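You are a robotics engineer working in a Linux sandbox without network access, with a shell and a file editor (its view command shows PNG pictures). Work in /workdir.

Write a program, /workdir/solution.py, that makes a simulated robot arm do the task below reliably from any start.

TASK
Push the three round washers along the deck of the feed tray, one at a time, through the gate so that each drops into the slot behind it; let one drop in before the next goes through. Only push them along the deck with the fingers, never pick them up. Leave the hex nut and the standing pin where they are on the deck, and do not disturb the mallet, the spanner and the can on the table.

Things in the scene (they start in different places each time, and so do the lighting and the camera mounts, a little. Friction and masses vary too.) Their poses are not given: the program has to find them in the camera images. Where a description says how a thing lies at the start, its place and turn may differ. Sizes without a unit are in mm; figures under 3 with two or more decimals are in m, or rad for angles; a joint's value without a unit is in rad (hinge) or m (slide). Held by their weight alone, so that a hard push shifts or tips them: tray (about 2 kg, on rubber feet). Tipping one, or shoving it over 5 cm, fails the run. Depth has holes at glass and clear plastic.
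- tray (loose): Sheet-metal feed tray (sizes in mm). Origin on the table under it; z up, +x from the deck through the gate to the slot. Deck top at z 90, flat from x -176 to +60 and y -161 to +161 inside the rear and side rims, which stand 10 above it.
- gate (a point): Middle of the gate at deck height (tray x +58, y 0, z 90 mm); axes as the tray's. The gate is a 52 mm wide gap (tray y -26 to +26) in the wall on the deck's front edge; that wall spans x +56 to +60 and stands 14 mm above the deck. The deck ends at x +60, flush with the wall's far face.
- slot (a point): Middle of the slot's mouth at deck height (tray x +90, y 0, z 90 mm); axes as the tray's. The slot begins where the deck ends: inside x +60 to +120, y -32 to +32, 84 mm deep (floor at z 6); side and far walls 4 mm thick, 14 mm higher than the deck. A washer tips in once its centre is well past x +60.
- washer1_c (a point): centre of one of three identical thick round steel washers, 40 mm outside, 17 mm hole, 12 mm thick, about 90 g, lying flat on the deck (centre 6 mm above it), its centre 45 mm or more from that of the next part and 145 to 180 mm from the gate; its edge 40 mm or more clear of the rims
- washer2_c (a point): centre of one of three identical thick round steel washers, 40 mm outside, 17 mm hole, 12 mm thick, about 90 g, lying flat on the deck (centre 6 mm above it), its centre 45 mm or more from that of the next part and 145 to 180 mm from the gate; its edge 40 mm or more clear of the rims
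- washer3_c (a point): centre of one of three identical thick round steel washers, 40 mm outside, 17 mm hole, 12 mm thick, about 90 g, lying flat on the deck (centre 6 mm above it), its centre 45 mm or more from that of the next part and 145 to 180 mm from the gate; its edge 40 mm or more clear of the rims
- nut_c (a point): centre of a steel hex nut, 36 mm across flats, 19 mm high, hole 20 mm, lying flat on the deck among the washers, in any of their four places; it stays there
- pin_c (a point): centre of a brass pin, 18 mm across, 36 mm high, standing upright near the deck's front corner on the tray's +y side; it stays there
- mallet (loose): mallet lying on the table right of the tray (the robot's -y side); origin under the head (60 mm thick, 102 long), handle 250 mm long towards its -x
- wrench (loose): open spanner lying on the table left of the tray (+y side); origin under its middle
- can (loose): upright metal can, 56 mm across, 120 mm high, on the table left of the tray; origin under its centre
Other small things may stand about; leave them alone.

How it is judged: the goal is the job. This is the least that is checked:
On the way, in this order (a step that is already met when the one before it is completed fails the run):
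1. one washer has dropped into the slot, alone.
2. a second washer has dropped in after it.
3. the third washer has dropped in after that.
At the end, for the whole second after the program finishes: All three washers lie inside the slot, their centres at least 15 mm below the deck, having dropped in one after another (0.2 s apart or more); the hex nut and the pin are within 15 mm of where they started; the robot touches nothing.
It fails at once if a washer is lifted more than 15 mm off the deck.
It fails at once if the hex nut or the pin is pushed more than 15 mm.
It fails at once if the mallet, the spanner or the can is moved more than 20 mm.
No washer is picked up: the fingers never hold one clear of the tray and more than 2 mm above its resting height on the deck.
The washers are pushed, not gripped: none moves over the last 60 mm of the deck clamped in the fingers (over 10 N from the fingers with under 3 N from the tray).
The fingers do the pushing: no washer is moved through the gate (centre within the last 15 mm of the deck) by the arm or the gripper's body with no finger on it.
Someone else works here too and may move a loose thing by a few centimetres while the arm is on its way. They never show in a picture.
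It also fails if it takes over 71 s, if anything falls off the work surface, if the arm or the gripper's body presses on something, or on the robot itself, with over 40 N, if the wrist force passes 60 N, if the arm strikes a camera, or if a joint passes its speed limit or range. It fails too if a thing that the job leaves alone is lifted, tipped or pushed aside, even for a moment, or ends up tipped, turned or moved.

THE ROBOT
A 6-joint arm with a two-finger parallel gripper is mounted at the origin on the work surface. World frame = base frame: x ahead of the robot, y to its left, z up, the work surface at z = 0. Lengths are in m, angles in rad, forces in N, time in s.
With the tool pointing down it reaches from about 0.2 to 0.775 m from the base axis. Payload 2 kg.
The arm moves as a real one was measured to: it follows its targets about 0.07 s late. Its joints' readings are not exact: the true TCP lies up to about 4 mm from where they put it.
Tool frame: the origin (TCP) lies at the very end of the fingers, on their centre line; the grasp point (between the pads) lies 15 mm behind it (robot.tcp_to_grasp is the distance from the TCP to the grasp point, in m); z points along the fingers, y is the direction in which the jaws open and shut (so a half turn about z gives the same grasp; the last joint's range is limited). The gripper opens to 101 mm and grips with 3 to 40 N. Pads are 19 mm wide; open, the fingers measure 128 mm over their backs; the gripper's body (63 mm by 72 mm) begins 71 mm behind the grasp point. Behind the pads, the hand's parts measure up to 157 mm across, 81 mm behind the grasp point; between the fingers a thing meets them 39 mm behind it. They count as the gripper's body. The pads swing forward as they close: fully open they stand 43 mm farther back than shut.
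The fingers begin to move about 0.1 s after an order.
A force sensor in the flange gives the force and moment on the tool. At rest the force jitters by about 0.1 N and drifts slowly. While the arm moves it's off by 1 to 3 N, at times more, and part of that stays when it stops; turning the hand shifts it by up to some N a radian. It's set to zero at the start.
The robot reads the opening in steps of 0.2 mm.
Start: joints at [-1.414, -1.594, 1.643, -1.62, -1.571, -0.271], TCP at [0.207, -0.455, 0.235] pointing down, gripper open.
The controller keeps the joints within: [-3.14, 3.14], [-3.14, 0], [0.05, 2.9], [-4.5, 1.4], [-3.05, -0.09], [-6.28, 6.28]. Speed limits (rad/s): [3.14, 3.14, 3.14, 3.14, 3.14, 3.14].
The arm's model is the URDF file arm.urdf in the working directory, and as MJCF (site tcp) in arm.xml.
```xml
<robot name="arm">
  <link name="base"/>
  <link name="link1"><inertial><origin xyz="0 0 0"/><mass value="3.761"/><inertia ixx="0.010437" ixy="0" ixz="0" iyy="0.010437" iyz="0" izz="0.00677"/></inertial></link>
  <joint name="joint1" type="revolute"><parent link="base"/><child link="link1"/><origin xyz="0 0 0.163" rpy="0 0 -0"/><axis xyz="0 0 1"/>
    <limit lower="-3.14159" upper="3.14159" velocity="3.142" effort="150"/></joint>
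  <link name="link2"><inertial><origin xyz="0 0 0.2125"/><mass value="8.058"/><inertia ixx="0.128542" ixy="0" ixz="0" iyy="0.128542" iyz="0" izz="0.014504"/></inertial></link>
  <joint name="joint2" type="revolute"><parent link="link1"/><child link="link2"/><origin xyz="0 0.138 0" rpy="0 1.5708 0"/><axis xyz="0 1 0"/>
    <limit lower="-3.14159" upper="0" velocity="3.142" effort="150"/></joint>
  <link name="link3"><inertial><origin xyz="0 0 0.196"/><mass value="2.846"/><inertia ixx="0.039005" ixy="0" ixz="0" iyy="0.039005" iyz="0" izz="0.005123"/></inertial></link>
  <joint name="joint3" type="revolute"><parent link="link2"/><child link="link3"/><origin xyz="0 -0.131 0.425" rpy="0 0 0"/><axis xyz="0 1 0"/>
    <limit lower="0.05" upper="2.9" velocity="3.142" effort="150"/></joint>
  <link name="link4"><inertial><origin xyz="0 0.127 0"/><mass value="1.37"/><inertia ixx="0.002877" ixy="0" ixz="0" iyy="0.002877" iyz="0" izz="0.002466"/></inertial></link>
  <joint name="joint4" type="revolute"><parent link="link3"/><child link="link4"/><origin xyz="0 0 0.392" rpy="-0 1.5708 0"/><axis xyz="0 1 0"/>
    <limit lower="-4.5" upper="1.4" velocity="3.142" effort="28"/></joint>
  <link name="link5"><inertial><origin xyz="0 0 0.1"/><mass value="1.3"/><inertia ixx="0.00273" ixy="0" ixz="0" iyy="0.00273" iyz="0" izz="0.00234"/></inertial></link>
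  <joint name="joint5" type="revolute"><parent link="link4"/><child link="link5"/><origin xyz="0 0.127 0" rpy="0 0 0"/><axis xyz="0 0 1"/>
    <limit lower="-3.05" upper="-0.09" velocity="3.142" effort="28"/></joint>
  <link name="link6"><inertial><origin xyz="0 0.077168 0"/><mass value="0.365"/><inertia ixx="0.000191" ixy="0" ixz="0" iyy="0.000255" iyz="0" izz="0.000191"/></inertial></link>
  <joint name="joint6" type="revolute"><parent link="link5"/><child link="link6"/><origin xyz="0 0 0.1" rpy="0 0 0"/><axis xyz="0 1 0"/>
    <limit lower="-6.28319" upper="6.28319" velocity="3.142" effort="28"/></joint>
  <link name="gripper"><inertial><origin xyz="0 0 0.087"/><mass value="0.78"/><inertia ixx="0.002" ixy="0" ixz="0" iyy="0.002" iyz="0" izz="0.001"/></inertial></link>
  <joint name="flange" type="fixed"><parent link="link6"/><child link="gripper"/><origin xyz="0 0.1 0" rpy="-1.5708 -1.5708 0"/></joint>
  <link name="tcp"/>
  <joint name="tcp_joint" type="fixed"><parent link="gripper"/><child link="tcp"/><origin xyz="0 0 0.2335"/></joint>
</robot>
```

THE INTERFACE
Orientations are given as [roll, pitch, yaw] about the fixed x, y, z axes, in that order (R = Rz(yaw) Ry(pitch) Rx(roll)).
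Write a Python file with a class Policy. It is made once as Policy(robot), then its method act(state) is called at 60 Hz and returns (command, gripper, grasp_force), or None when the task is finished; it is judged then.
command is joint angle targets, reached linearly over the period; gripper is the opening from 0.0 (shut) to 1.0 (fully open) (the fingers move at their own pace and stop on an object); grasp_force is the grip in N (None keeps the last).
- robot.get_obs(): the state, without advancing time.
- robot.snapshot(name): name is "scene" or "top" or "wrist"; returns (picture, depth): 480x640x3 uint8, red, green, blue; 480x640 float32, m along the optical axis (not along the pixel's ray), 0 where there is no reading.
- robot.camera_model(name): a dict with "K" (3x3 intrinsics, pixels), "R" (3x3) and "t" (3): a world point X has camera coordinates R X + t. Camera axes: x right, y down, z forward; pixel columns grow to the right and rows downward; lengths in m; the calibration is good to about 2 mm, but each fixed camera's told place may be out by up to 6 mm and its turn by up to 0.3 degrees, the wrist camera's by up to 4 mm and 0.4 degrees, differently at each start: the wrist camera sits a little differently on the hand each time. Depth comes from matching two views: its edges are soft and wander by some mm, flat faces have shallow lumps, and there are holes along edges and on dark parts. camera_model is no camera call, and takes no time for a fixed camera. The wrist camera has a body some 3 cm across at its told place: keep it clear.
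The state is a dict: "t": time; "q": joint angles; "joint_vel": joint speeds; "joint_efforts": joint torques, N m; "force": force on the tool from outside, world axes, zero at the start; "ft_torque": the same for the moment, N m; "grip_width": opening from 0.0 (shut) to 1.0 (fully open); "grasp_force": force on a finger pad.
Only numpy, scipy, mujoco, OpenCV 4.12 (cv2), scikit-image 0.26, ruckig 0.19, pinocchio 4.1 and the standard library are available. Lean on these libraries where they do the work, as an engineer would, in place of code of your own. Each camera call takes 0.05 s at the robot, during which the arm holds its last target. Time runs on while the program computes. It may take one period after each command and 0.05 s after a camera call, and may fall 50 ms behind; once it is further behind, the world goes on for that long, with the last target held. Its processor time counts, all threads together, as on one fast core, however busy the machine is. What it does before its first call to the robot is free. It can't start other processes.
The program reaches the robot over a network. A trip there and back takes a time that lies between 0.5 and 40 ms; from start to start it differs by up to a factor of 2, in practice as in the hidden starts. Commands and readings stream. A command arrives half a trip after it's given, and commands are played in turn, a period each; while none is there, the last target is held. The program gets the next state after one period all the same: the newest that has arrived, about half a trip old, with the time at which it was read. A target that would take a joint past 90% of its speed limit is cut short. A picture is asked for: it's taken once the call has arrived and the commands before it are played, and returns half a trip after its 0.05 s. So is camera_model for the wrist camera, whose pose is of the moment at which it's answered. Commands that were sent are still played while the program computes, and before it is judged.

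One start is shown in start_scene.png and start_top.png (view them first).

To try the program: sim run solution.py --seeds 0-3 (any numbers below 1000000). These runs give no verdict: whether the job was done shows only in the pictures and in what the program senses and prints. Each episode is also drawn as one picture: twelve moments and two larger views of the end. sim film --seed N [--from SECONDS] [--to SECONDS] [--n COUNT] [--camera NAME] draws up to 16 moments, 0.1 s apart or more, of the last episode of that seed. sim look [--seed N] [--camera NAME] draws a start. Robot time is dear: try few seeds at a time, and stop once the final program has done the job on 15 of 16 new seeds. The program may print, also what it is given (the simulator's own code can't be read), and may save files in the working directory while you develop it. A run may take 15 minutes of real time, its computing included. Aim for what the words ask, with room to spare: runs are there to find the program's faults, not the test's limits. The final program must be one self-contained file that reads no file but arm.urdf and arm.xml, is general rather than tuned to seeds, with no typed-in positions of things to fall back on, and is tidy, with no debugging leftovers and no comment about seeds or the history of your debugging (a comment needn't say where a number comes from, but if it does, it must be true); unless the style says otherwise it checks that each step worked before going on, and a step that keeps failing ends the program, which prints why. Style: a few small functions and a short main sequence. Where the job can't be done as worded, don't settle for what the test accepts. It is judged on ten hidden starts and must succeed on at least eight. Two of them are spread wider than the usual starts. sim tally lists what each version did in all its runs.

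View /workdir/start_scene.png

View /workdir/start_top.png

```bash
cd /workdir; ls -la; cat arm.xml; sim --help; nproc
```

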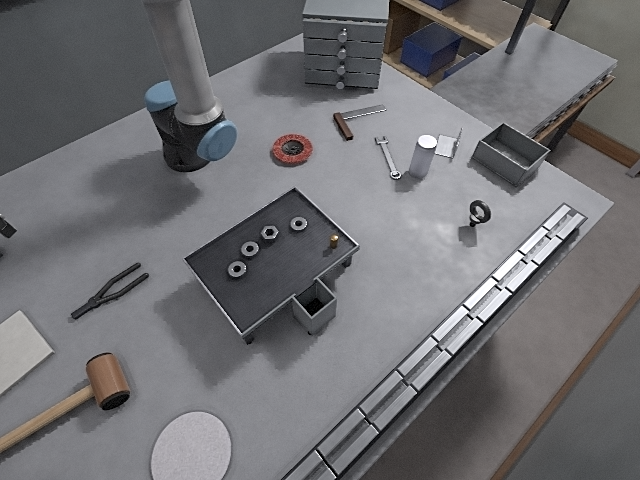

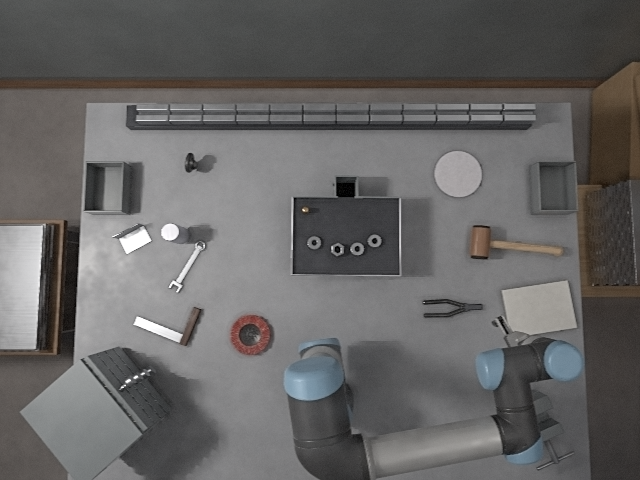

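```text
total 824
drwxr-xr-x  3 agent agent   4096 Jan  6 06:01 .
drwxr-xr-x 23 root  root    4096 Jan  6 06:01 ..
-rw-r--r--  1 agent agent   2854 Jan  1  1970 arm.urdf
-rw-r--r--  1 agent agent   1909 Jan  1  1970 arm.xml
drwxr-xr-x  2 agent agent   4096 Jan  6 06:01 pics
-rw-r--r--  1 agent agent 439170 Jan  1  1970 start_scene.png
-rw-r--r--  1 agent agent 377312 Jan  1  1970 start_top.png
<mujoco model="arm">
  <compiler angle="radian" eulerseq="XYZ"/>
  <worldbody>
    <body name="link1" pos="0 0 0.163" euler="0 0 -0">
      <joint name="joint1" axis="0 0 1" range="-3.14159 3.14159" armature="2.91"/>
      <inertial pos="0 0 0" mass="3.761" fullinertia="0.010437 0.010437 0.00677 0 0 0"/>
      <body name="link2" pos="0 0.138 0" euler="0 1.5708 0">
        <joint name="joint2" axis="0 1 0" range="-3.14159 0" armature="2.91"/>
        <inertial pos="0 0 0.2125" mass="8.058" fullinertia="0.128542 0.128542 0.014504 0 0 0"/>
        <body name="link3" pos="0 -0.131 0.425" euler="0 0 0">
          <joint name="joint3" axis="0 1 0" range="0.05 2.9" armature="2.58"/>
          <inertial pos="0 0 0.196" mass="2.846" fullinertia="0.039005 0.039005 0.005123 0 0 0"/>
          <body name="link4" pos="0 0 0.392" euler="-0 1.5708 0">
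            <joint name="joint4" axis="0 1 0" range="-4.5 1.4" armature="0.302"/>
            <inertial pos="0 0.127 0" mass="1.37" fullinertia="0.002877 0.002877 0.002466 0 0 0"/>
            <body name="link5" pos="0 0.127 0" euler="0 0 0">
              <joint name="joint5" axis="0 0 1" range="-3.05 -0.09" armature="0.297"/>
              <inertial pos="0 0 0.1" mass="1.3" fullinertia="0.00273 0.00273 0.00234 0 0 0"/>
              <body name="link6" pos="0 0 0.1" euler="0 0 0">
                <joint name="joint6" axis="0 1 0" range="-6.28319 6.28319" armature="0.292"/>
                <inertial pos="0 0.077168 0" mass="0.365" fullinertia="0.000191 0.000255 0.000191 0 0 0"/>
                <body name="gripper" pos="0 0.1 0" euler="-1.5708 -1.5708 0">
                  <inertial pos="0 0 0.087" mass="0.78" diaginertia="0.002 0.002 0.001"/>
                  <site name="tcp" pos="0 0 0.2335"/>
                </body>
              </body>
            </body>
          </body>
        </body>
      </body>
    </body>
  </worldbody>
</mujoco>usage: sim [-h] {run,look,film,tally} ...

positional arguments:
  {run,look,film,tally}

options:
  -h, --help            show this help message and exit
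4
```

```bash
cd /workdir; sim run --help; sim look --help; sim film --help; sim tally; for s in 1 2 3; do sim look --seed $s; done; ls pics
```

```text
usage: sim run [-h] [--seeds SEEDS] [--film] program

positional arguments:
  program

options:
  -h, --help     show this help message and exit
  --seeds SEEDS
  --film
usage: sim look [-h] [--seed SEED] [--camera CAMERA]

options:
  -h, --help       show this help message and exit
  --seed SEED
  --camera CAMERA
usage: sim film [-h] [--seed SEED] [--from START] [--to STOP] [--n N]
                [--camera CAMERA]

options:
  -h, --help       show this help message and exit
  --seed SEED
  --from START
  --to STOP
  --n N
  --camera CAMERA
no runs yet
picture: /workdir/pics/look_1.png
picture: /workdir/pics/look_2.png
picture: /workdir/pics/look_3.png
look_1.png
look_2.png
look_3.png
```

View /workdir/pics/look_1.png

View /workdir/pics/look_2.png

View /workdir/pics/look_3.png

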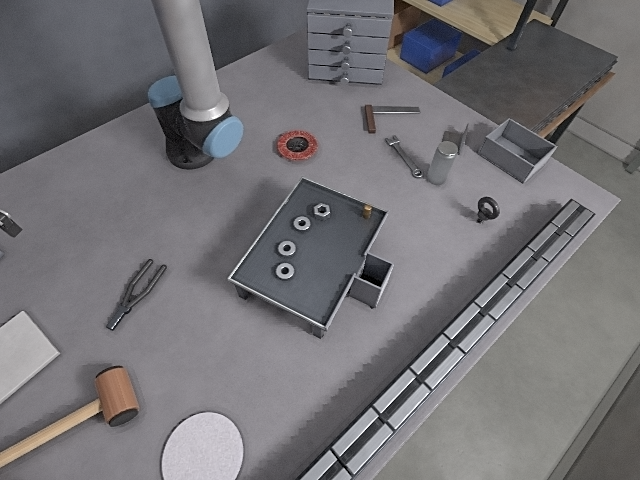

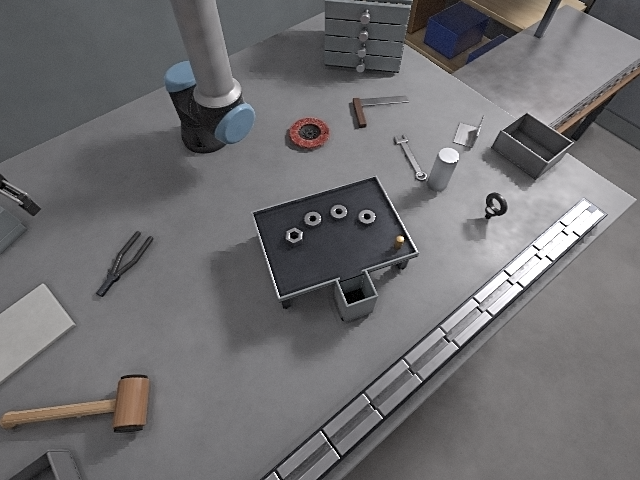

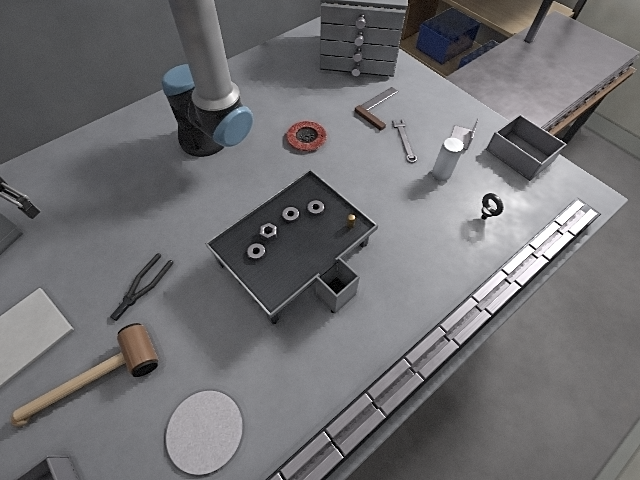

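```bash
cd /workdir; mkdir -p dev data; cat > dev/probe.py <<'E'
import numpy as np, mujoco, pickle, time
from scipy.spatial.transform import Rotation as Rot
class Policy:
    def __init__(s, robot):
        s.r=robot; s.m=mujoco.MjModel.from_xml_path('arm.xml'); s.d=mujoco.MjData(s.m); s.g=s.main(); s.log=[]
    def fk(s,q):
        s.d.qpos[:]=q; mujoco.mj_kinematics(s.m,s.d); mujoco.mj_comPos(s.m,s.d)
        return s.d.site_xpos[0].copy(), s.d.site_xmat[0].reshape(3,3).copy()
    def ik(s,p,R,q):
        q=q.copy(); J=np.zeros((6,6))
        for _ in range(50):
            a,B=s.fk(q); e=np.r_[p-a,Rot.from_matrix(R@B.T).as_rotvec()]
            if np.abs(e).max()<1e-6: break
            mujoco.mj_jacSite(s.m,s.d,J[:3],J[3:],0); dq=np.linalg.solve(J,e); q+=dq*min(1,.3/np.abs(dq).max())
        return q
    def snap(s,n):
        m=s.r.camera_model(n); c,d=s.r.snapshot(n); s.log.append(dict(n=n,c=c,d=d,m=m,st=s.st,fk=s.fk(s.st['q'])))
    def go(s,p,yaw,g,T):
        R=Rot.from_euler('xyz',[np.pi,0,yaw]).as_matrix(); q0=s.q; q1=s.ik(np.array(p),R,q0); print(q1)
        for u in np.linspace(0,1,int(T*60)):
            s.q=q0+(q1-q0)*(u**3*(10-15*u+6*u*u)); yield s.q,g,10
        for _ in range(30): yield s.q,g,10
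    def main(s):
        s.q=np.array(s.st['q']); p,R=s.fk(s.q); print(p,R,Rot.from_matrix(R).as_euler('xyz'))
        for n in ['top','scene','wrist']: s.snap(n)
        m=s.log[-1]['m']; print(m['K'],'cam in tool',R.T@(-m['R'].T@m['t']-p),R.T@m['R'].T)
        for l in s.log[:2]: print(l['m']['K'],-l['m']['R'].T@l['m']['t'])
        for p,yaw,g in [([.45,0,.30],0,1),([.45,0,.22],0,.18),([.42,0,.16],0,.18),([.45,0,.22],np.pi,.18),([.45,0,.16],np.pi,0)]:
            yield from s.go(p,yaw,g,2.5)
            for n in ['wrist','scene','top']: s.snap(n)
        pickle.dump(s.log,open('data/probe%d.pkl'%(time.time()%100000),'wb'))
    def act(s,st):
        s.st=st; return next(s.g,None)
E
sim run dev/probe.py --seeds 1; ls data
```

```text
seed 1: ran (18.18 s)
  peaks (forces smoothed over 0.04 s; joint_speed as a share of its limit): {'wrist_N': 0.62, 'joint_speed': 0.74}
  printed:
    [ 0.20744486 -0.45493809  0.23498535] [[ 4.14859152e-01 -9.09885643e-01  6.18066798e-06]
     [-9.09885643e-01 -4.14859152e-01 -8.45106110e-06]
     [ 1.02536058e-05 -2.11770102e-06 -1.00000000e+00]] [-3.14159054e+00 -1.02536058e-05 -1.14300833e+00]
    [[383.9200393    0.         317.58011203]
     [  0.         383.9200393  241.59822313]
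     [  0.           0.           1.        ]] cam in tool [ 0.09799991  0.0030358  -0.17274896] [[ 3.41131361e-04 -9.08079832e-01 -4.18796970e-01]
     [ 9.99999888e-01  4.47210924e-04 -1.55139371e-04]
     [ 3.28169514e-04 -4.18796870e-01  9.08079883e-01]]
    [[510.44207957   0.         325.09434814]
     [  0.         510.44207957 228.48652988]
     [  0.           0.           1.        ]] [0.35922127 0.02364085 1.63825671]
    [[380.72950705   0.         317.32042254]
     [  0.         380.72950705 241.50568268]
     [  0.           0.           1.        ]] [ 0.88580081 -0.28381336  0.8349047 ]
    [-0.30236395 -1.71068407  1.58367806 -1.44379656 -1.57079282 -0.30236028]
    [-0.3023648  -1.7154445   1.79220421 -1.6475623  -1.57079282 -0.30236113]
    [-0.32472529 -1.77069673  1.99197642 -1.79208219 -1.57079285 -0.32472162]
    [-0.30236317 -1.71544444  1.79220472 -1.64756505 -1.57079983 -3.44395215]
    [-0.30236317 -1.69256144  1.92776515 -1.80600847 -1.57079983 -3.44395215]
seed 1 drawn, picture: /workdir/pics/film_1_1.png
1 run
probe15458.pkl
```

```bash
cd /workdir; cat > dev/v.py <<'E'
import pickle,glob,numpy as np,cv2
L=pickle.load(open(glob.glob('data/probe*')[0],'rb'))
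rows=[]
def hm(l):
    K,R,t=[np.array(l['m'][k]) for k in 'KRt']; v,u=np.mgrid[:480,:640]; d=l['d']
    P=(np.dstack([(u-K[0,2])/K[0,0]*d,(v-K[1,2])/K[1,1]*d,d])-t)@R
    im=cv2.applyColorMap(np.clip((P[...,2]-.08)/.04*255,0,255).astype('u1'),cv2.COLORMAP_TURBO); im[d==0]=255; return im
W=[l for l in L if l['n']=='wrist'][1:]
cv2.imwrite('pics/a.png',np.vstack([np.hstack([l['c'][...,::-1],hm(l)]) for l in W[:3]]))
cv2.imwrite('pics/b.png',np.vstack([np.hstack([l['c'][...,::-1],hm(l)]) for l in W[3:]]))
cv2.imwrite('pics/c.png',np.vstack([np.hstack([l['c'][...,::-1],hm(l)]) for l in [L[0],L[1],L[10]]]))
E
python3 dev/v.py
```

View /workdir/pics/a.png

View /workdir/pics/b.png

View /workdir/pics/c.png

View /workdir/pics/film_1_1.png

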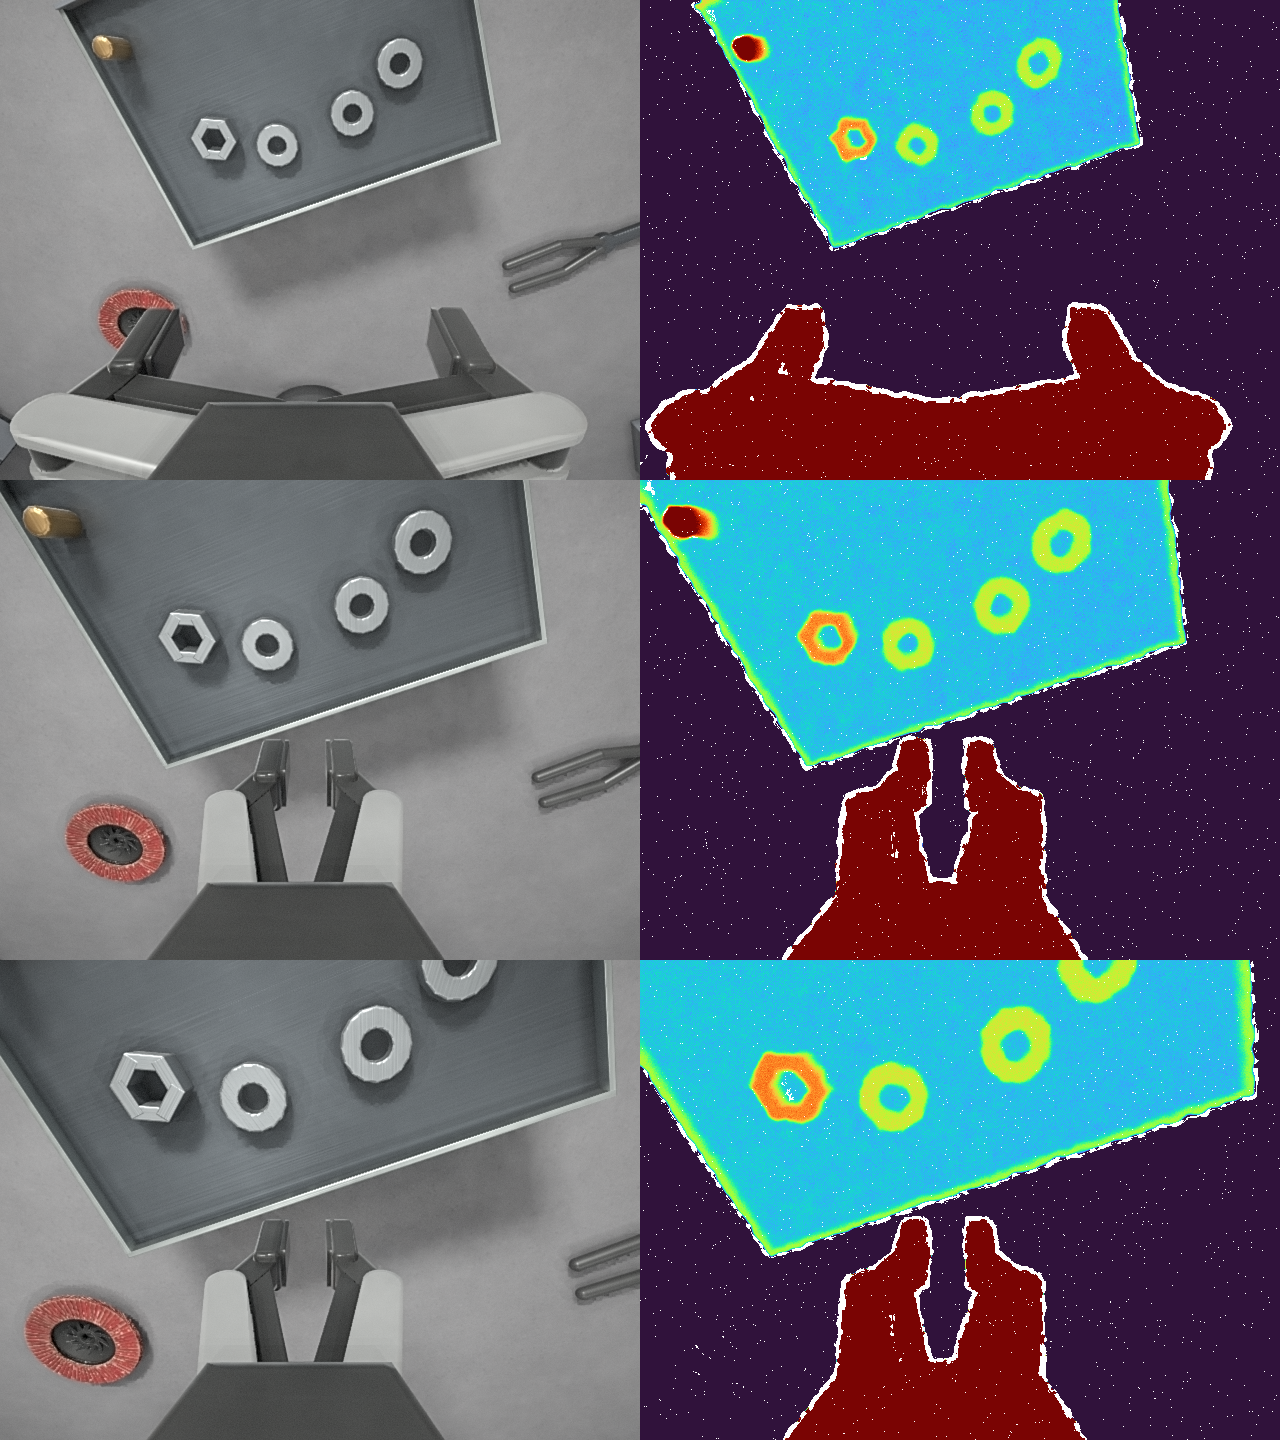

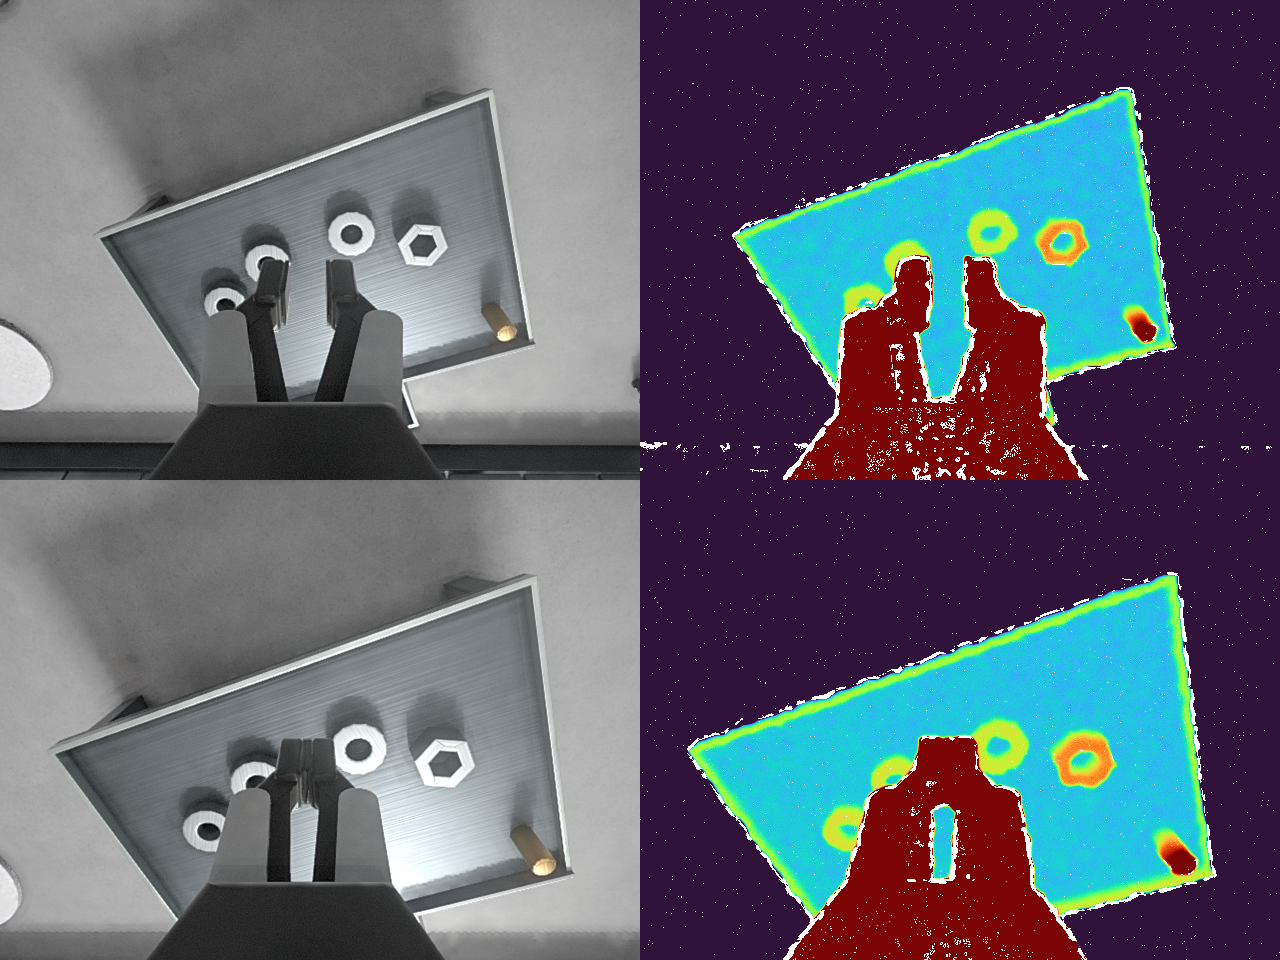

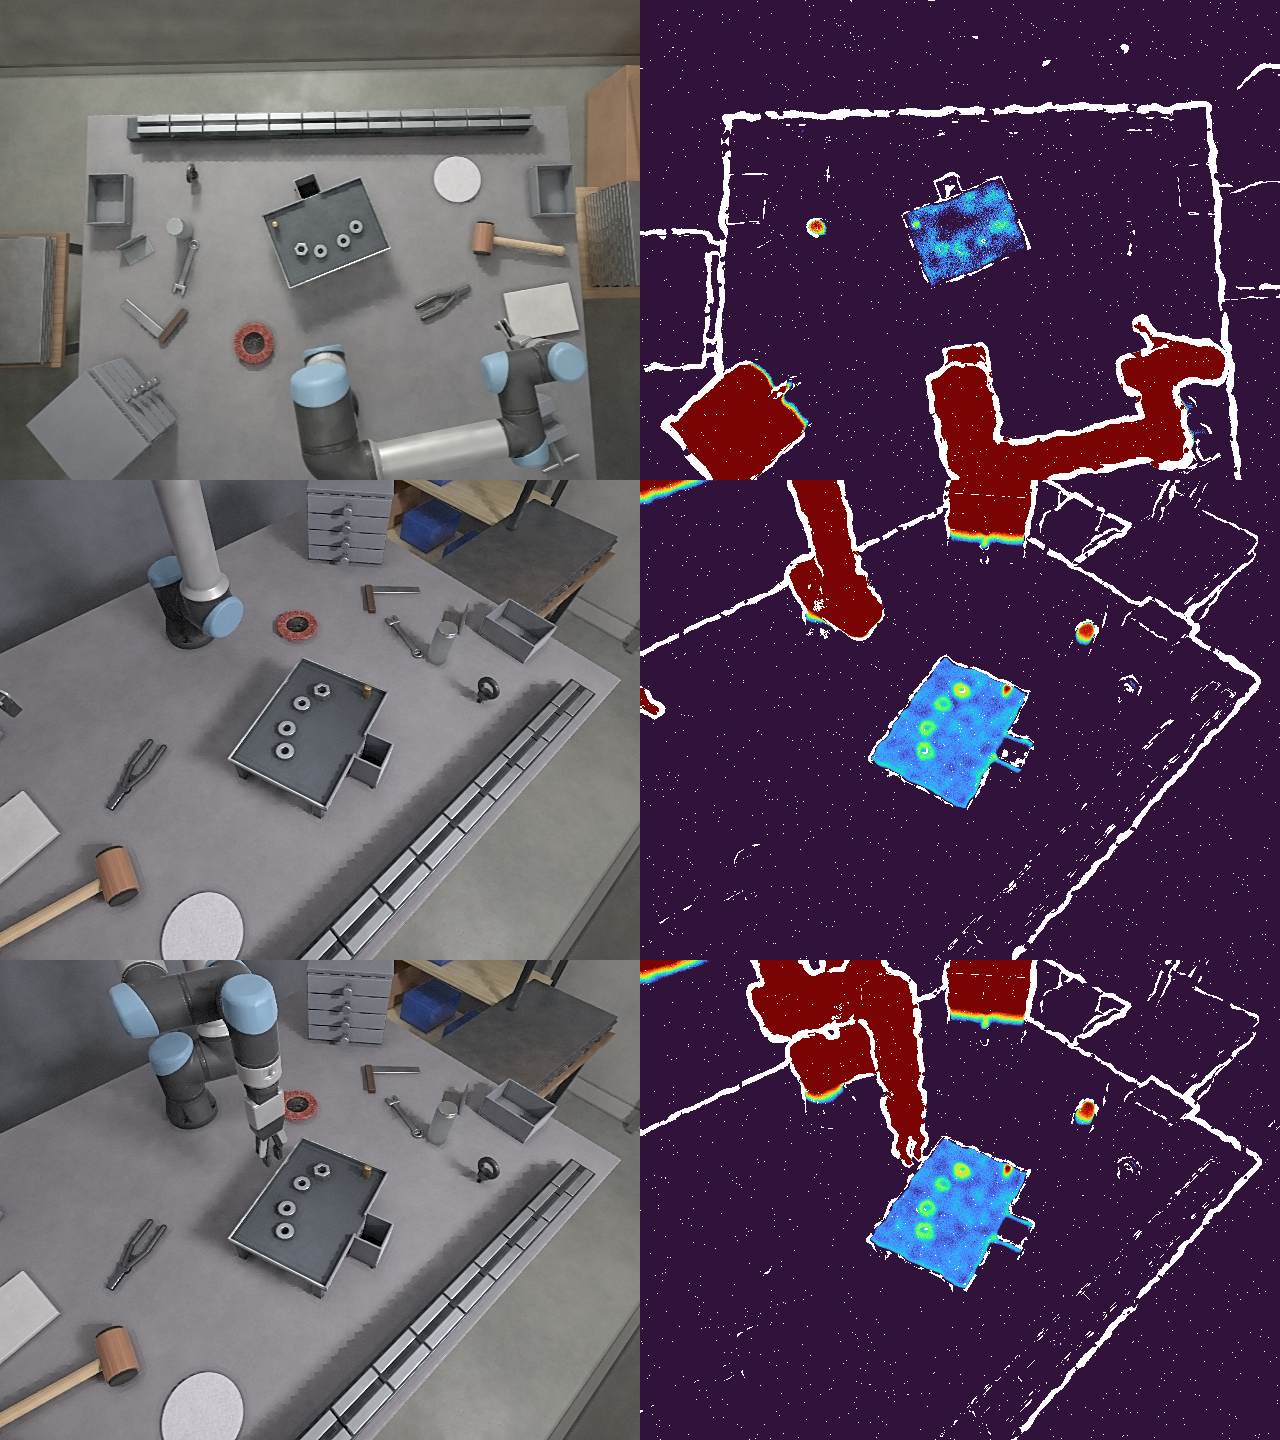

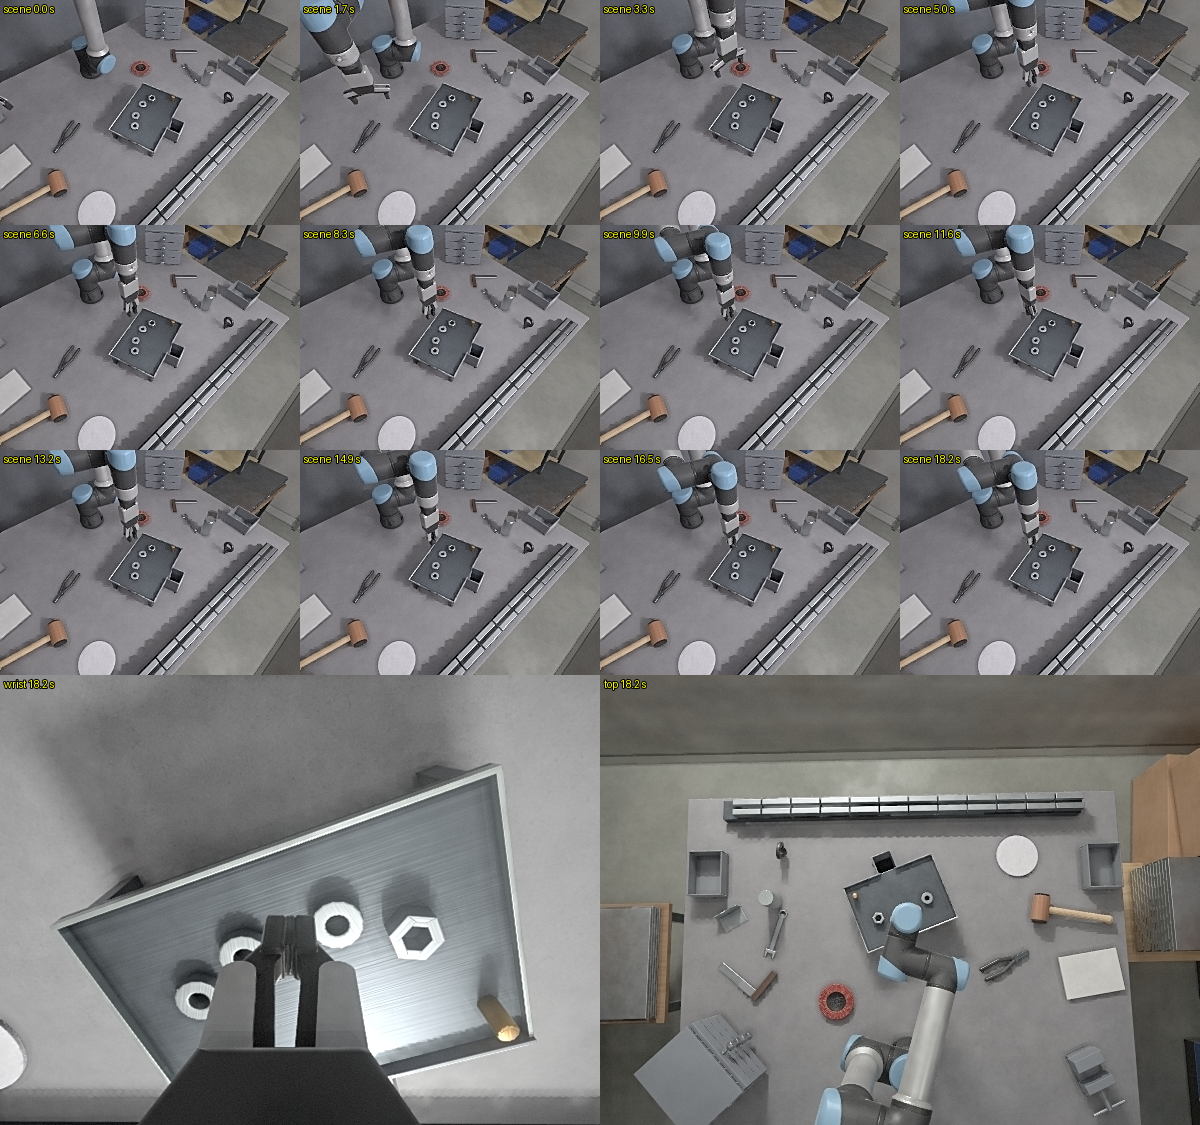

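```bash
cd /workdir; cat > dev/v2.py <<'E'
import pickle,glob,numpy as np,cv2
from scipy import ndimage as ni
np.set_printoptions(precision=2,suppress=True,linewidth=150)
L=pickle.load(open(glob.glob('data/probe*')[0],'rb'))
def cloud(l):
    K,R,t=[np.array(l['m'][k]) for k in 'KRt']; v,u=np.mgrid[:480,:640]; d=l['d']
    return (np.dstack([(u-K[0,2])/K[0,0]*d,(v-K[1,2])/K[1,1]*d,d])-t)@R
W=[l for l in L if l['n']=='wrist'][1:]
ims=[]
for i,l in enumerate(W):
    P=cloud(l); p,R=l['fk']; m=l['m']; print('view',i,p*1e3,'cam',1e3*R.T@(-m['R'].T@m['t']-p),l['st']['grip_width']*101,l['st']['force'])
    ok=l['d']>0
    D=P[ok&(abs(P[...,2]-.09)<.005)]; c=D.mean(0); f=np.linalg.lstsq(np.c_[D[:,:2]-c[:2],np.ones(len(D))],D[:,2],rcond=None)[0]; print(' deck',f*1e3,np.median(D[:,2])*1e3)
    lab,n=ni.label(ni.binary_closing(ok&(P[...,2]>.098)&(P[...,2]<.114),iterations=1))
    for k in range(1,n+1):
        Q=P[(lab==k)&ok]
        if len(Q)>400 and np.ptp(Q[:,0])<.05 and np.ptp(Q[:,1])<.05: print('  ',(Q.max(0)+Q.min(0))[:2]*500,np.ptp(Q,axis=0)*1e3,np.median(Q[:,2])*1e3)
    T=((P-p)@R)[ok]*1e3; T=T[(T[:,2]<15)&(T[:,2]>-60)]
    if i in(1,2,4):
      for z in range(2,-50,-4):
        for sg in(-1,1):
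            Q=T[(abs(T[:,2]-z)<2)&(sg*(T[:,1]+2)>0)&(T[:,0]>0)]
            if len(Q)>5: print('   z',z,len(Q),'y',np.percentile(Q[:,1],[1,99]),'x',np.percentile(Q[:,0],[10,50,90]),end='')
        print()
    ims.append(cv2.resize(l['c'][230:350,240:380,::-1],None,fx=4,fy=4,interpolation=cv2.INTER_CUBIC))
cv2.imwrite('pics/a.png',np.hstack([ims[1],ims[4]]))
E
python3 dev/v2.py
```

View /workdir/pics/a.png

```text
view 0 [449.99  -0.01 299.99] cam [  98.01    3.02 -172.75] 100.93988095238096 [ 1.7   4.81 -0.31]
 deck [-0.84  2.57 90.16] 90.06759014017966
   [548.81 -74.31] [38.51 37.8   8.01] 101.23085715142724
   [507.16 -34.35] [38.29 37.7   8.62] 101.31964028394066
   [482.99  97.35] [41.19 45.02 13.8 ] 107.66904591927529
   [478.3   36.67] [38.12 39.68  7.61] 101.54813660442697
view 1 [450.    -0.   220.01] cam [  98.01    3.04 -172.74] 18.213065476190476 [1.3  4.89 0.25]
 deck [-0.44  2.46 90.59] 90.53243314338386
   [549.95 -74.57] [39.54 40.32  8.04] 101.7696120234109
   [506.64 -35.17] [39.36 40.19  7.96] 101.97840852087464
   [482.57  97.09] [42.37 45.65 14.64] 108.47365698309119
   [477.64  35.18] [40.56 38.3   7.97] 102.01813871864105
   z 2 14 y [-24.76 -12.9 ] x [3.43 6.45 7.97]   z 2 18 y [ 7.97 19.77] x [2.22 5.53 6.07]
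   z -2 24 y [-25.88 -12.19] x [4.76 8.07 9.03]   z -2 21 y [ 7.8  20.55] x [1.04 7.51 8.24]
   z -6 54 y [-25.16 -12.26] x [ 7.87  9.99 10.54]   z -6 47 y [ 7.92 19.87] x [5.99 9.23 9.86]
   z -10 111 y [-25.6  -11.81] x [ 6.28  9.97 10.76]   z -10 85 y [ 8.04 20.52] x [ 7.92  9.56 10.23]
   z -14 117 y [-25.08 -11.87] x [ 7.11  9.78 10.86]   z -14 95 y [ 7.08 20.44] x [ 6.68  9.62 10.2 ]
   z -18 126 y [-24.76 -11.71] x [ 7.1   9.89 10.89]   z -18 109 y [ 7.42 20.68] x [ 7.13  9.8  10.37]
   z -22 150 y [-27.44 -11.07] x [ 5.55  9.85 10.84]   z -22 124 y [ 7.34 20.99] x [ 6.3   9.89 10.6 ]
   z -26 141 y [-29.05 -11.1 ] x [ 5.48 10.1  10.84]   z -26 153 y [ 7.24 22.41] x [ 6.11  9.81 10.65]
   z -30 229 y [-28.53 -11.33] x [ 2.67  8.73 10.46]   z -30 201 y [ 7.6  26.06] x [ 3.35  9.22 10.21]
   z -34 437 y [-29.98 -13.39] x [3.49 7.31 9.81]   z -34 373 y [ 9.31 26.12] x [3.53 7.51 9.75]
   z -38 226 y [-37.27 -15.16] x [3.08 5.69 6.38]   z -38 223 y [10.8  31.57] x [3.65 6.14 6.87]
   z -42 199 y [-40.39 -16.06] x [4.16 5.78 6.49]   z -42 212 y [11.04 36.35] x [3.94 6.12 7.07]
   z -46 212 y [-42.07 -15.63] x [4.93 5.83 8.62]   z -46 217 y [11.21 36.36] x [4.5  6.23 8.93]
view 2 [419.98   0.   159.98] cam [  98.02    3.04 -172.77] 18.213065476190476 [1.73 4.52 0.31]
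 deck [-1.01  2.31 90.71] 90.64781259401074
   [538.62 -75.79] [19.03 40.31  8.33] 102.10936105863213
   [507.01 -35.62] [39.4  38.7   8.64] 102.31655272850176
   [483.87  95.97] [40.2  47.96 15.06] 109.05496260196887
   [478.53  35.77] [39.73 40.16  8.35] 102.3931839192115
   z 2 12 y [-26.32 -13.77] x [4.18 6.23 7.95]   z 2 12 y [ 7.92 19.01] x [3.82 5.45 6.66]
   z -2 24 y [-25.94 -13.53] x [5.62 8.23 9.77]   z -2 24 y [ 7.98 20.5 ] x [4.37 7.83 8.34]
   z -6 56 y [-25.03 -12.63] x [ 5.8   9.91 10.85]   z -6 57 y [ 7.67 20.69] x [5.08 9.32 9.98]
   z -10 106 y [-25.19 -12.5 ] x [ 8.75 10.03 10.74]   z -10 97 y [ 7.59 19.75] x [ 6.9   9.66 10.08]
   z -14 120 y [-26.35 -12.14] x [ 6.06  9.86 10.52]   z -14 98 y [ 7.47 19.78] x [ 8.13  9.74 10.14]
   z -18 117 y [-25.57 -10.96] x [ 6.06  9.93 10.76]   z -18 104 y [ 6.97 19.35] x [ 7.91  9.83 10.46]
   z -22 128 y [-26.67 -10.73] x [ 6.01  9.82 10.78]   z -22 110 y [ 6.91 19.73] x [ 6.28 10.14 10.88]
   z -26 153 y [-29.9  -10.72] x [ 5.06 10.12 10.92]   z -26 150 y [ 7.2  24.32] x [ 4.85 10.25 10.88]
   z -30 245 y [-31.12 -10.9 ] x [ 2.86  8.81 10.38]   z -30 228 y [ 7.59 24.51] x [ 3.96  9.59 10.45]
   z -34 444 y [-31.22 -13.18] x [3.38 7.2  9.84]   z -34 355 y [ 9.07 26.35] x [3.23 7.38 9.48]
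   z -38 221 y [-40.33 -15.63] x [3.02 5.89 6.5 ]   z -38 229 y [10.88 31.08] x [3.7  6.05 6.71]
   z -42 210 y [-40.16 -16.  ] x [4.84 5.97 6.78]   z -42 203 y [11.06 35.87] x [3.6  5.88 7.22]
   z -46 213 y [-41.8  -14.93] x [4.77 5.83 8.48]   z -46 222 y [11.2  36.28] x [4.13 5.98 9.33]
view 3 [449.98  -0.01 220.  ] cam [  98.      3.04 -172.75] 18.213065476190476 [-6.84  2.84 -0.14]
 deck [ 3.44 -1.66 90.62] 90.51537689219158
   [480.51  31.76] [42.61 40.29 18.24] 101.8345507761442
   [488.44  91.24] [43.45 44.91 15.08] 107.61316331765266
   [505.04 -39.76] [37.73 40.19 16.74] 101.86761703188989
   [545.92 -81.71] [32.77 40.6  17.15] 102.30840766273683
view 4 [450.01  -0.   160.03] cam [  98.01    3.04 -172.72] -0.0 [-7.44  2.73  0.41]
 deck [ 2.88 -1.76 90.89] 90.79237260431812
   [479.85  29.96] [43.32 42.71 16.83] 102.24250951835914
   [489.49  91.84] [46.64 46.96 14.52] 108.07207809799888
   [499.52 -43.27] [27.63 32.46 16.92] 102.62083781573725
   [549.43 -82.77] [46.53 37.45 17.25] 102.9386101106394
   [567.08 175.81] [31.54 39.5  17.1 ] 105.75197463547518
   z 2 27 y [-16.56  -2.54] x [4.17 7.04 8.19]   z 2 13 y [-1.74 12.03] x [4.73 6.72 8.3 ]
   z -2 31 y [-16.55  -2.26] x [6.96 8.46 9.73]   z -2 36 y [-1.62 11.13] x [ 7.9   9.14 10.05]
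   z -6 82 y [-16.89  -2.16] x [ 8.31 10.04 10.72]   z -6 85 y [-1.73 11.31] x [ 8.06 10.11 10.59]
   z -10 99 y [-16.26  -2.09] x [ 8.53 10.18 10.91]   z -10 115 y [-1.61 11.52] x [ 8.82 10.23 10.79]
   z -14 112 y [-16.53  -2.42] x [ 8.51  9.69 11.06]   z -14 109 y [-1.96 11.36] x [ 8.99 10.2  10.68]
   z -18 117 y [-16.33  -2.41] x [ 8.83 10.49 11.63]   z -18 122 y [-1.89 10.75] x [ 8.65 10.14 10.78]
   z -22 141 y [-18.67  -2.21] x [ 8.77 10.37 11.47]   z -22 139 y [-1.82 13.48] x [ 7.91 10.01 10.57]
   z -26 189 y [-21.06  -2.13] x [ 7.74  9.62 11.07]   z -26 154 y [-1.71 16.14] x [ 6.71  9.81 10.63]
   z -30 320 y [-21.86  -2.04] x [ 2.16  8.04 10.17]   z -30 287 y [-1.67 16.  ] x [ 2.65  8.34 10.43]
   z -34 354 y [-26.05  -4.62] x [2.64 6.55 8.99]   z -34 359 y [ 0.84 17.18] x [3.28 6.48 9.1 ]
   z -38 218 y [-27.56  -7.02] x [3.58 5.68 6.38]   z -38 210 y [ 2.78 19.44] x [3.43 5.92 6.53]
   z -42 186 y [-32.42  -7.69] x [4.02 5.7  7.1 ]   z -42 154 y [ 3.83 26.07] x [4.48 6.36 7.36]
   z -46 225 y [-31.28  -7.99] x [4.8  6.02 9.47]   z -46 208 y [ 3.6  26.54] x [5.24 6.67 9.77]
```

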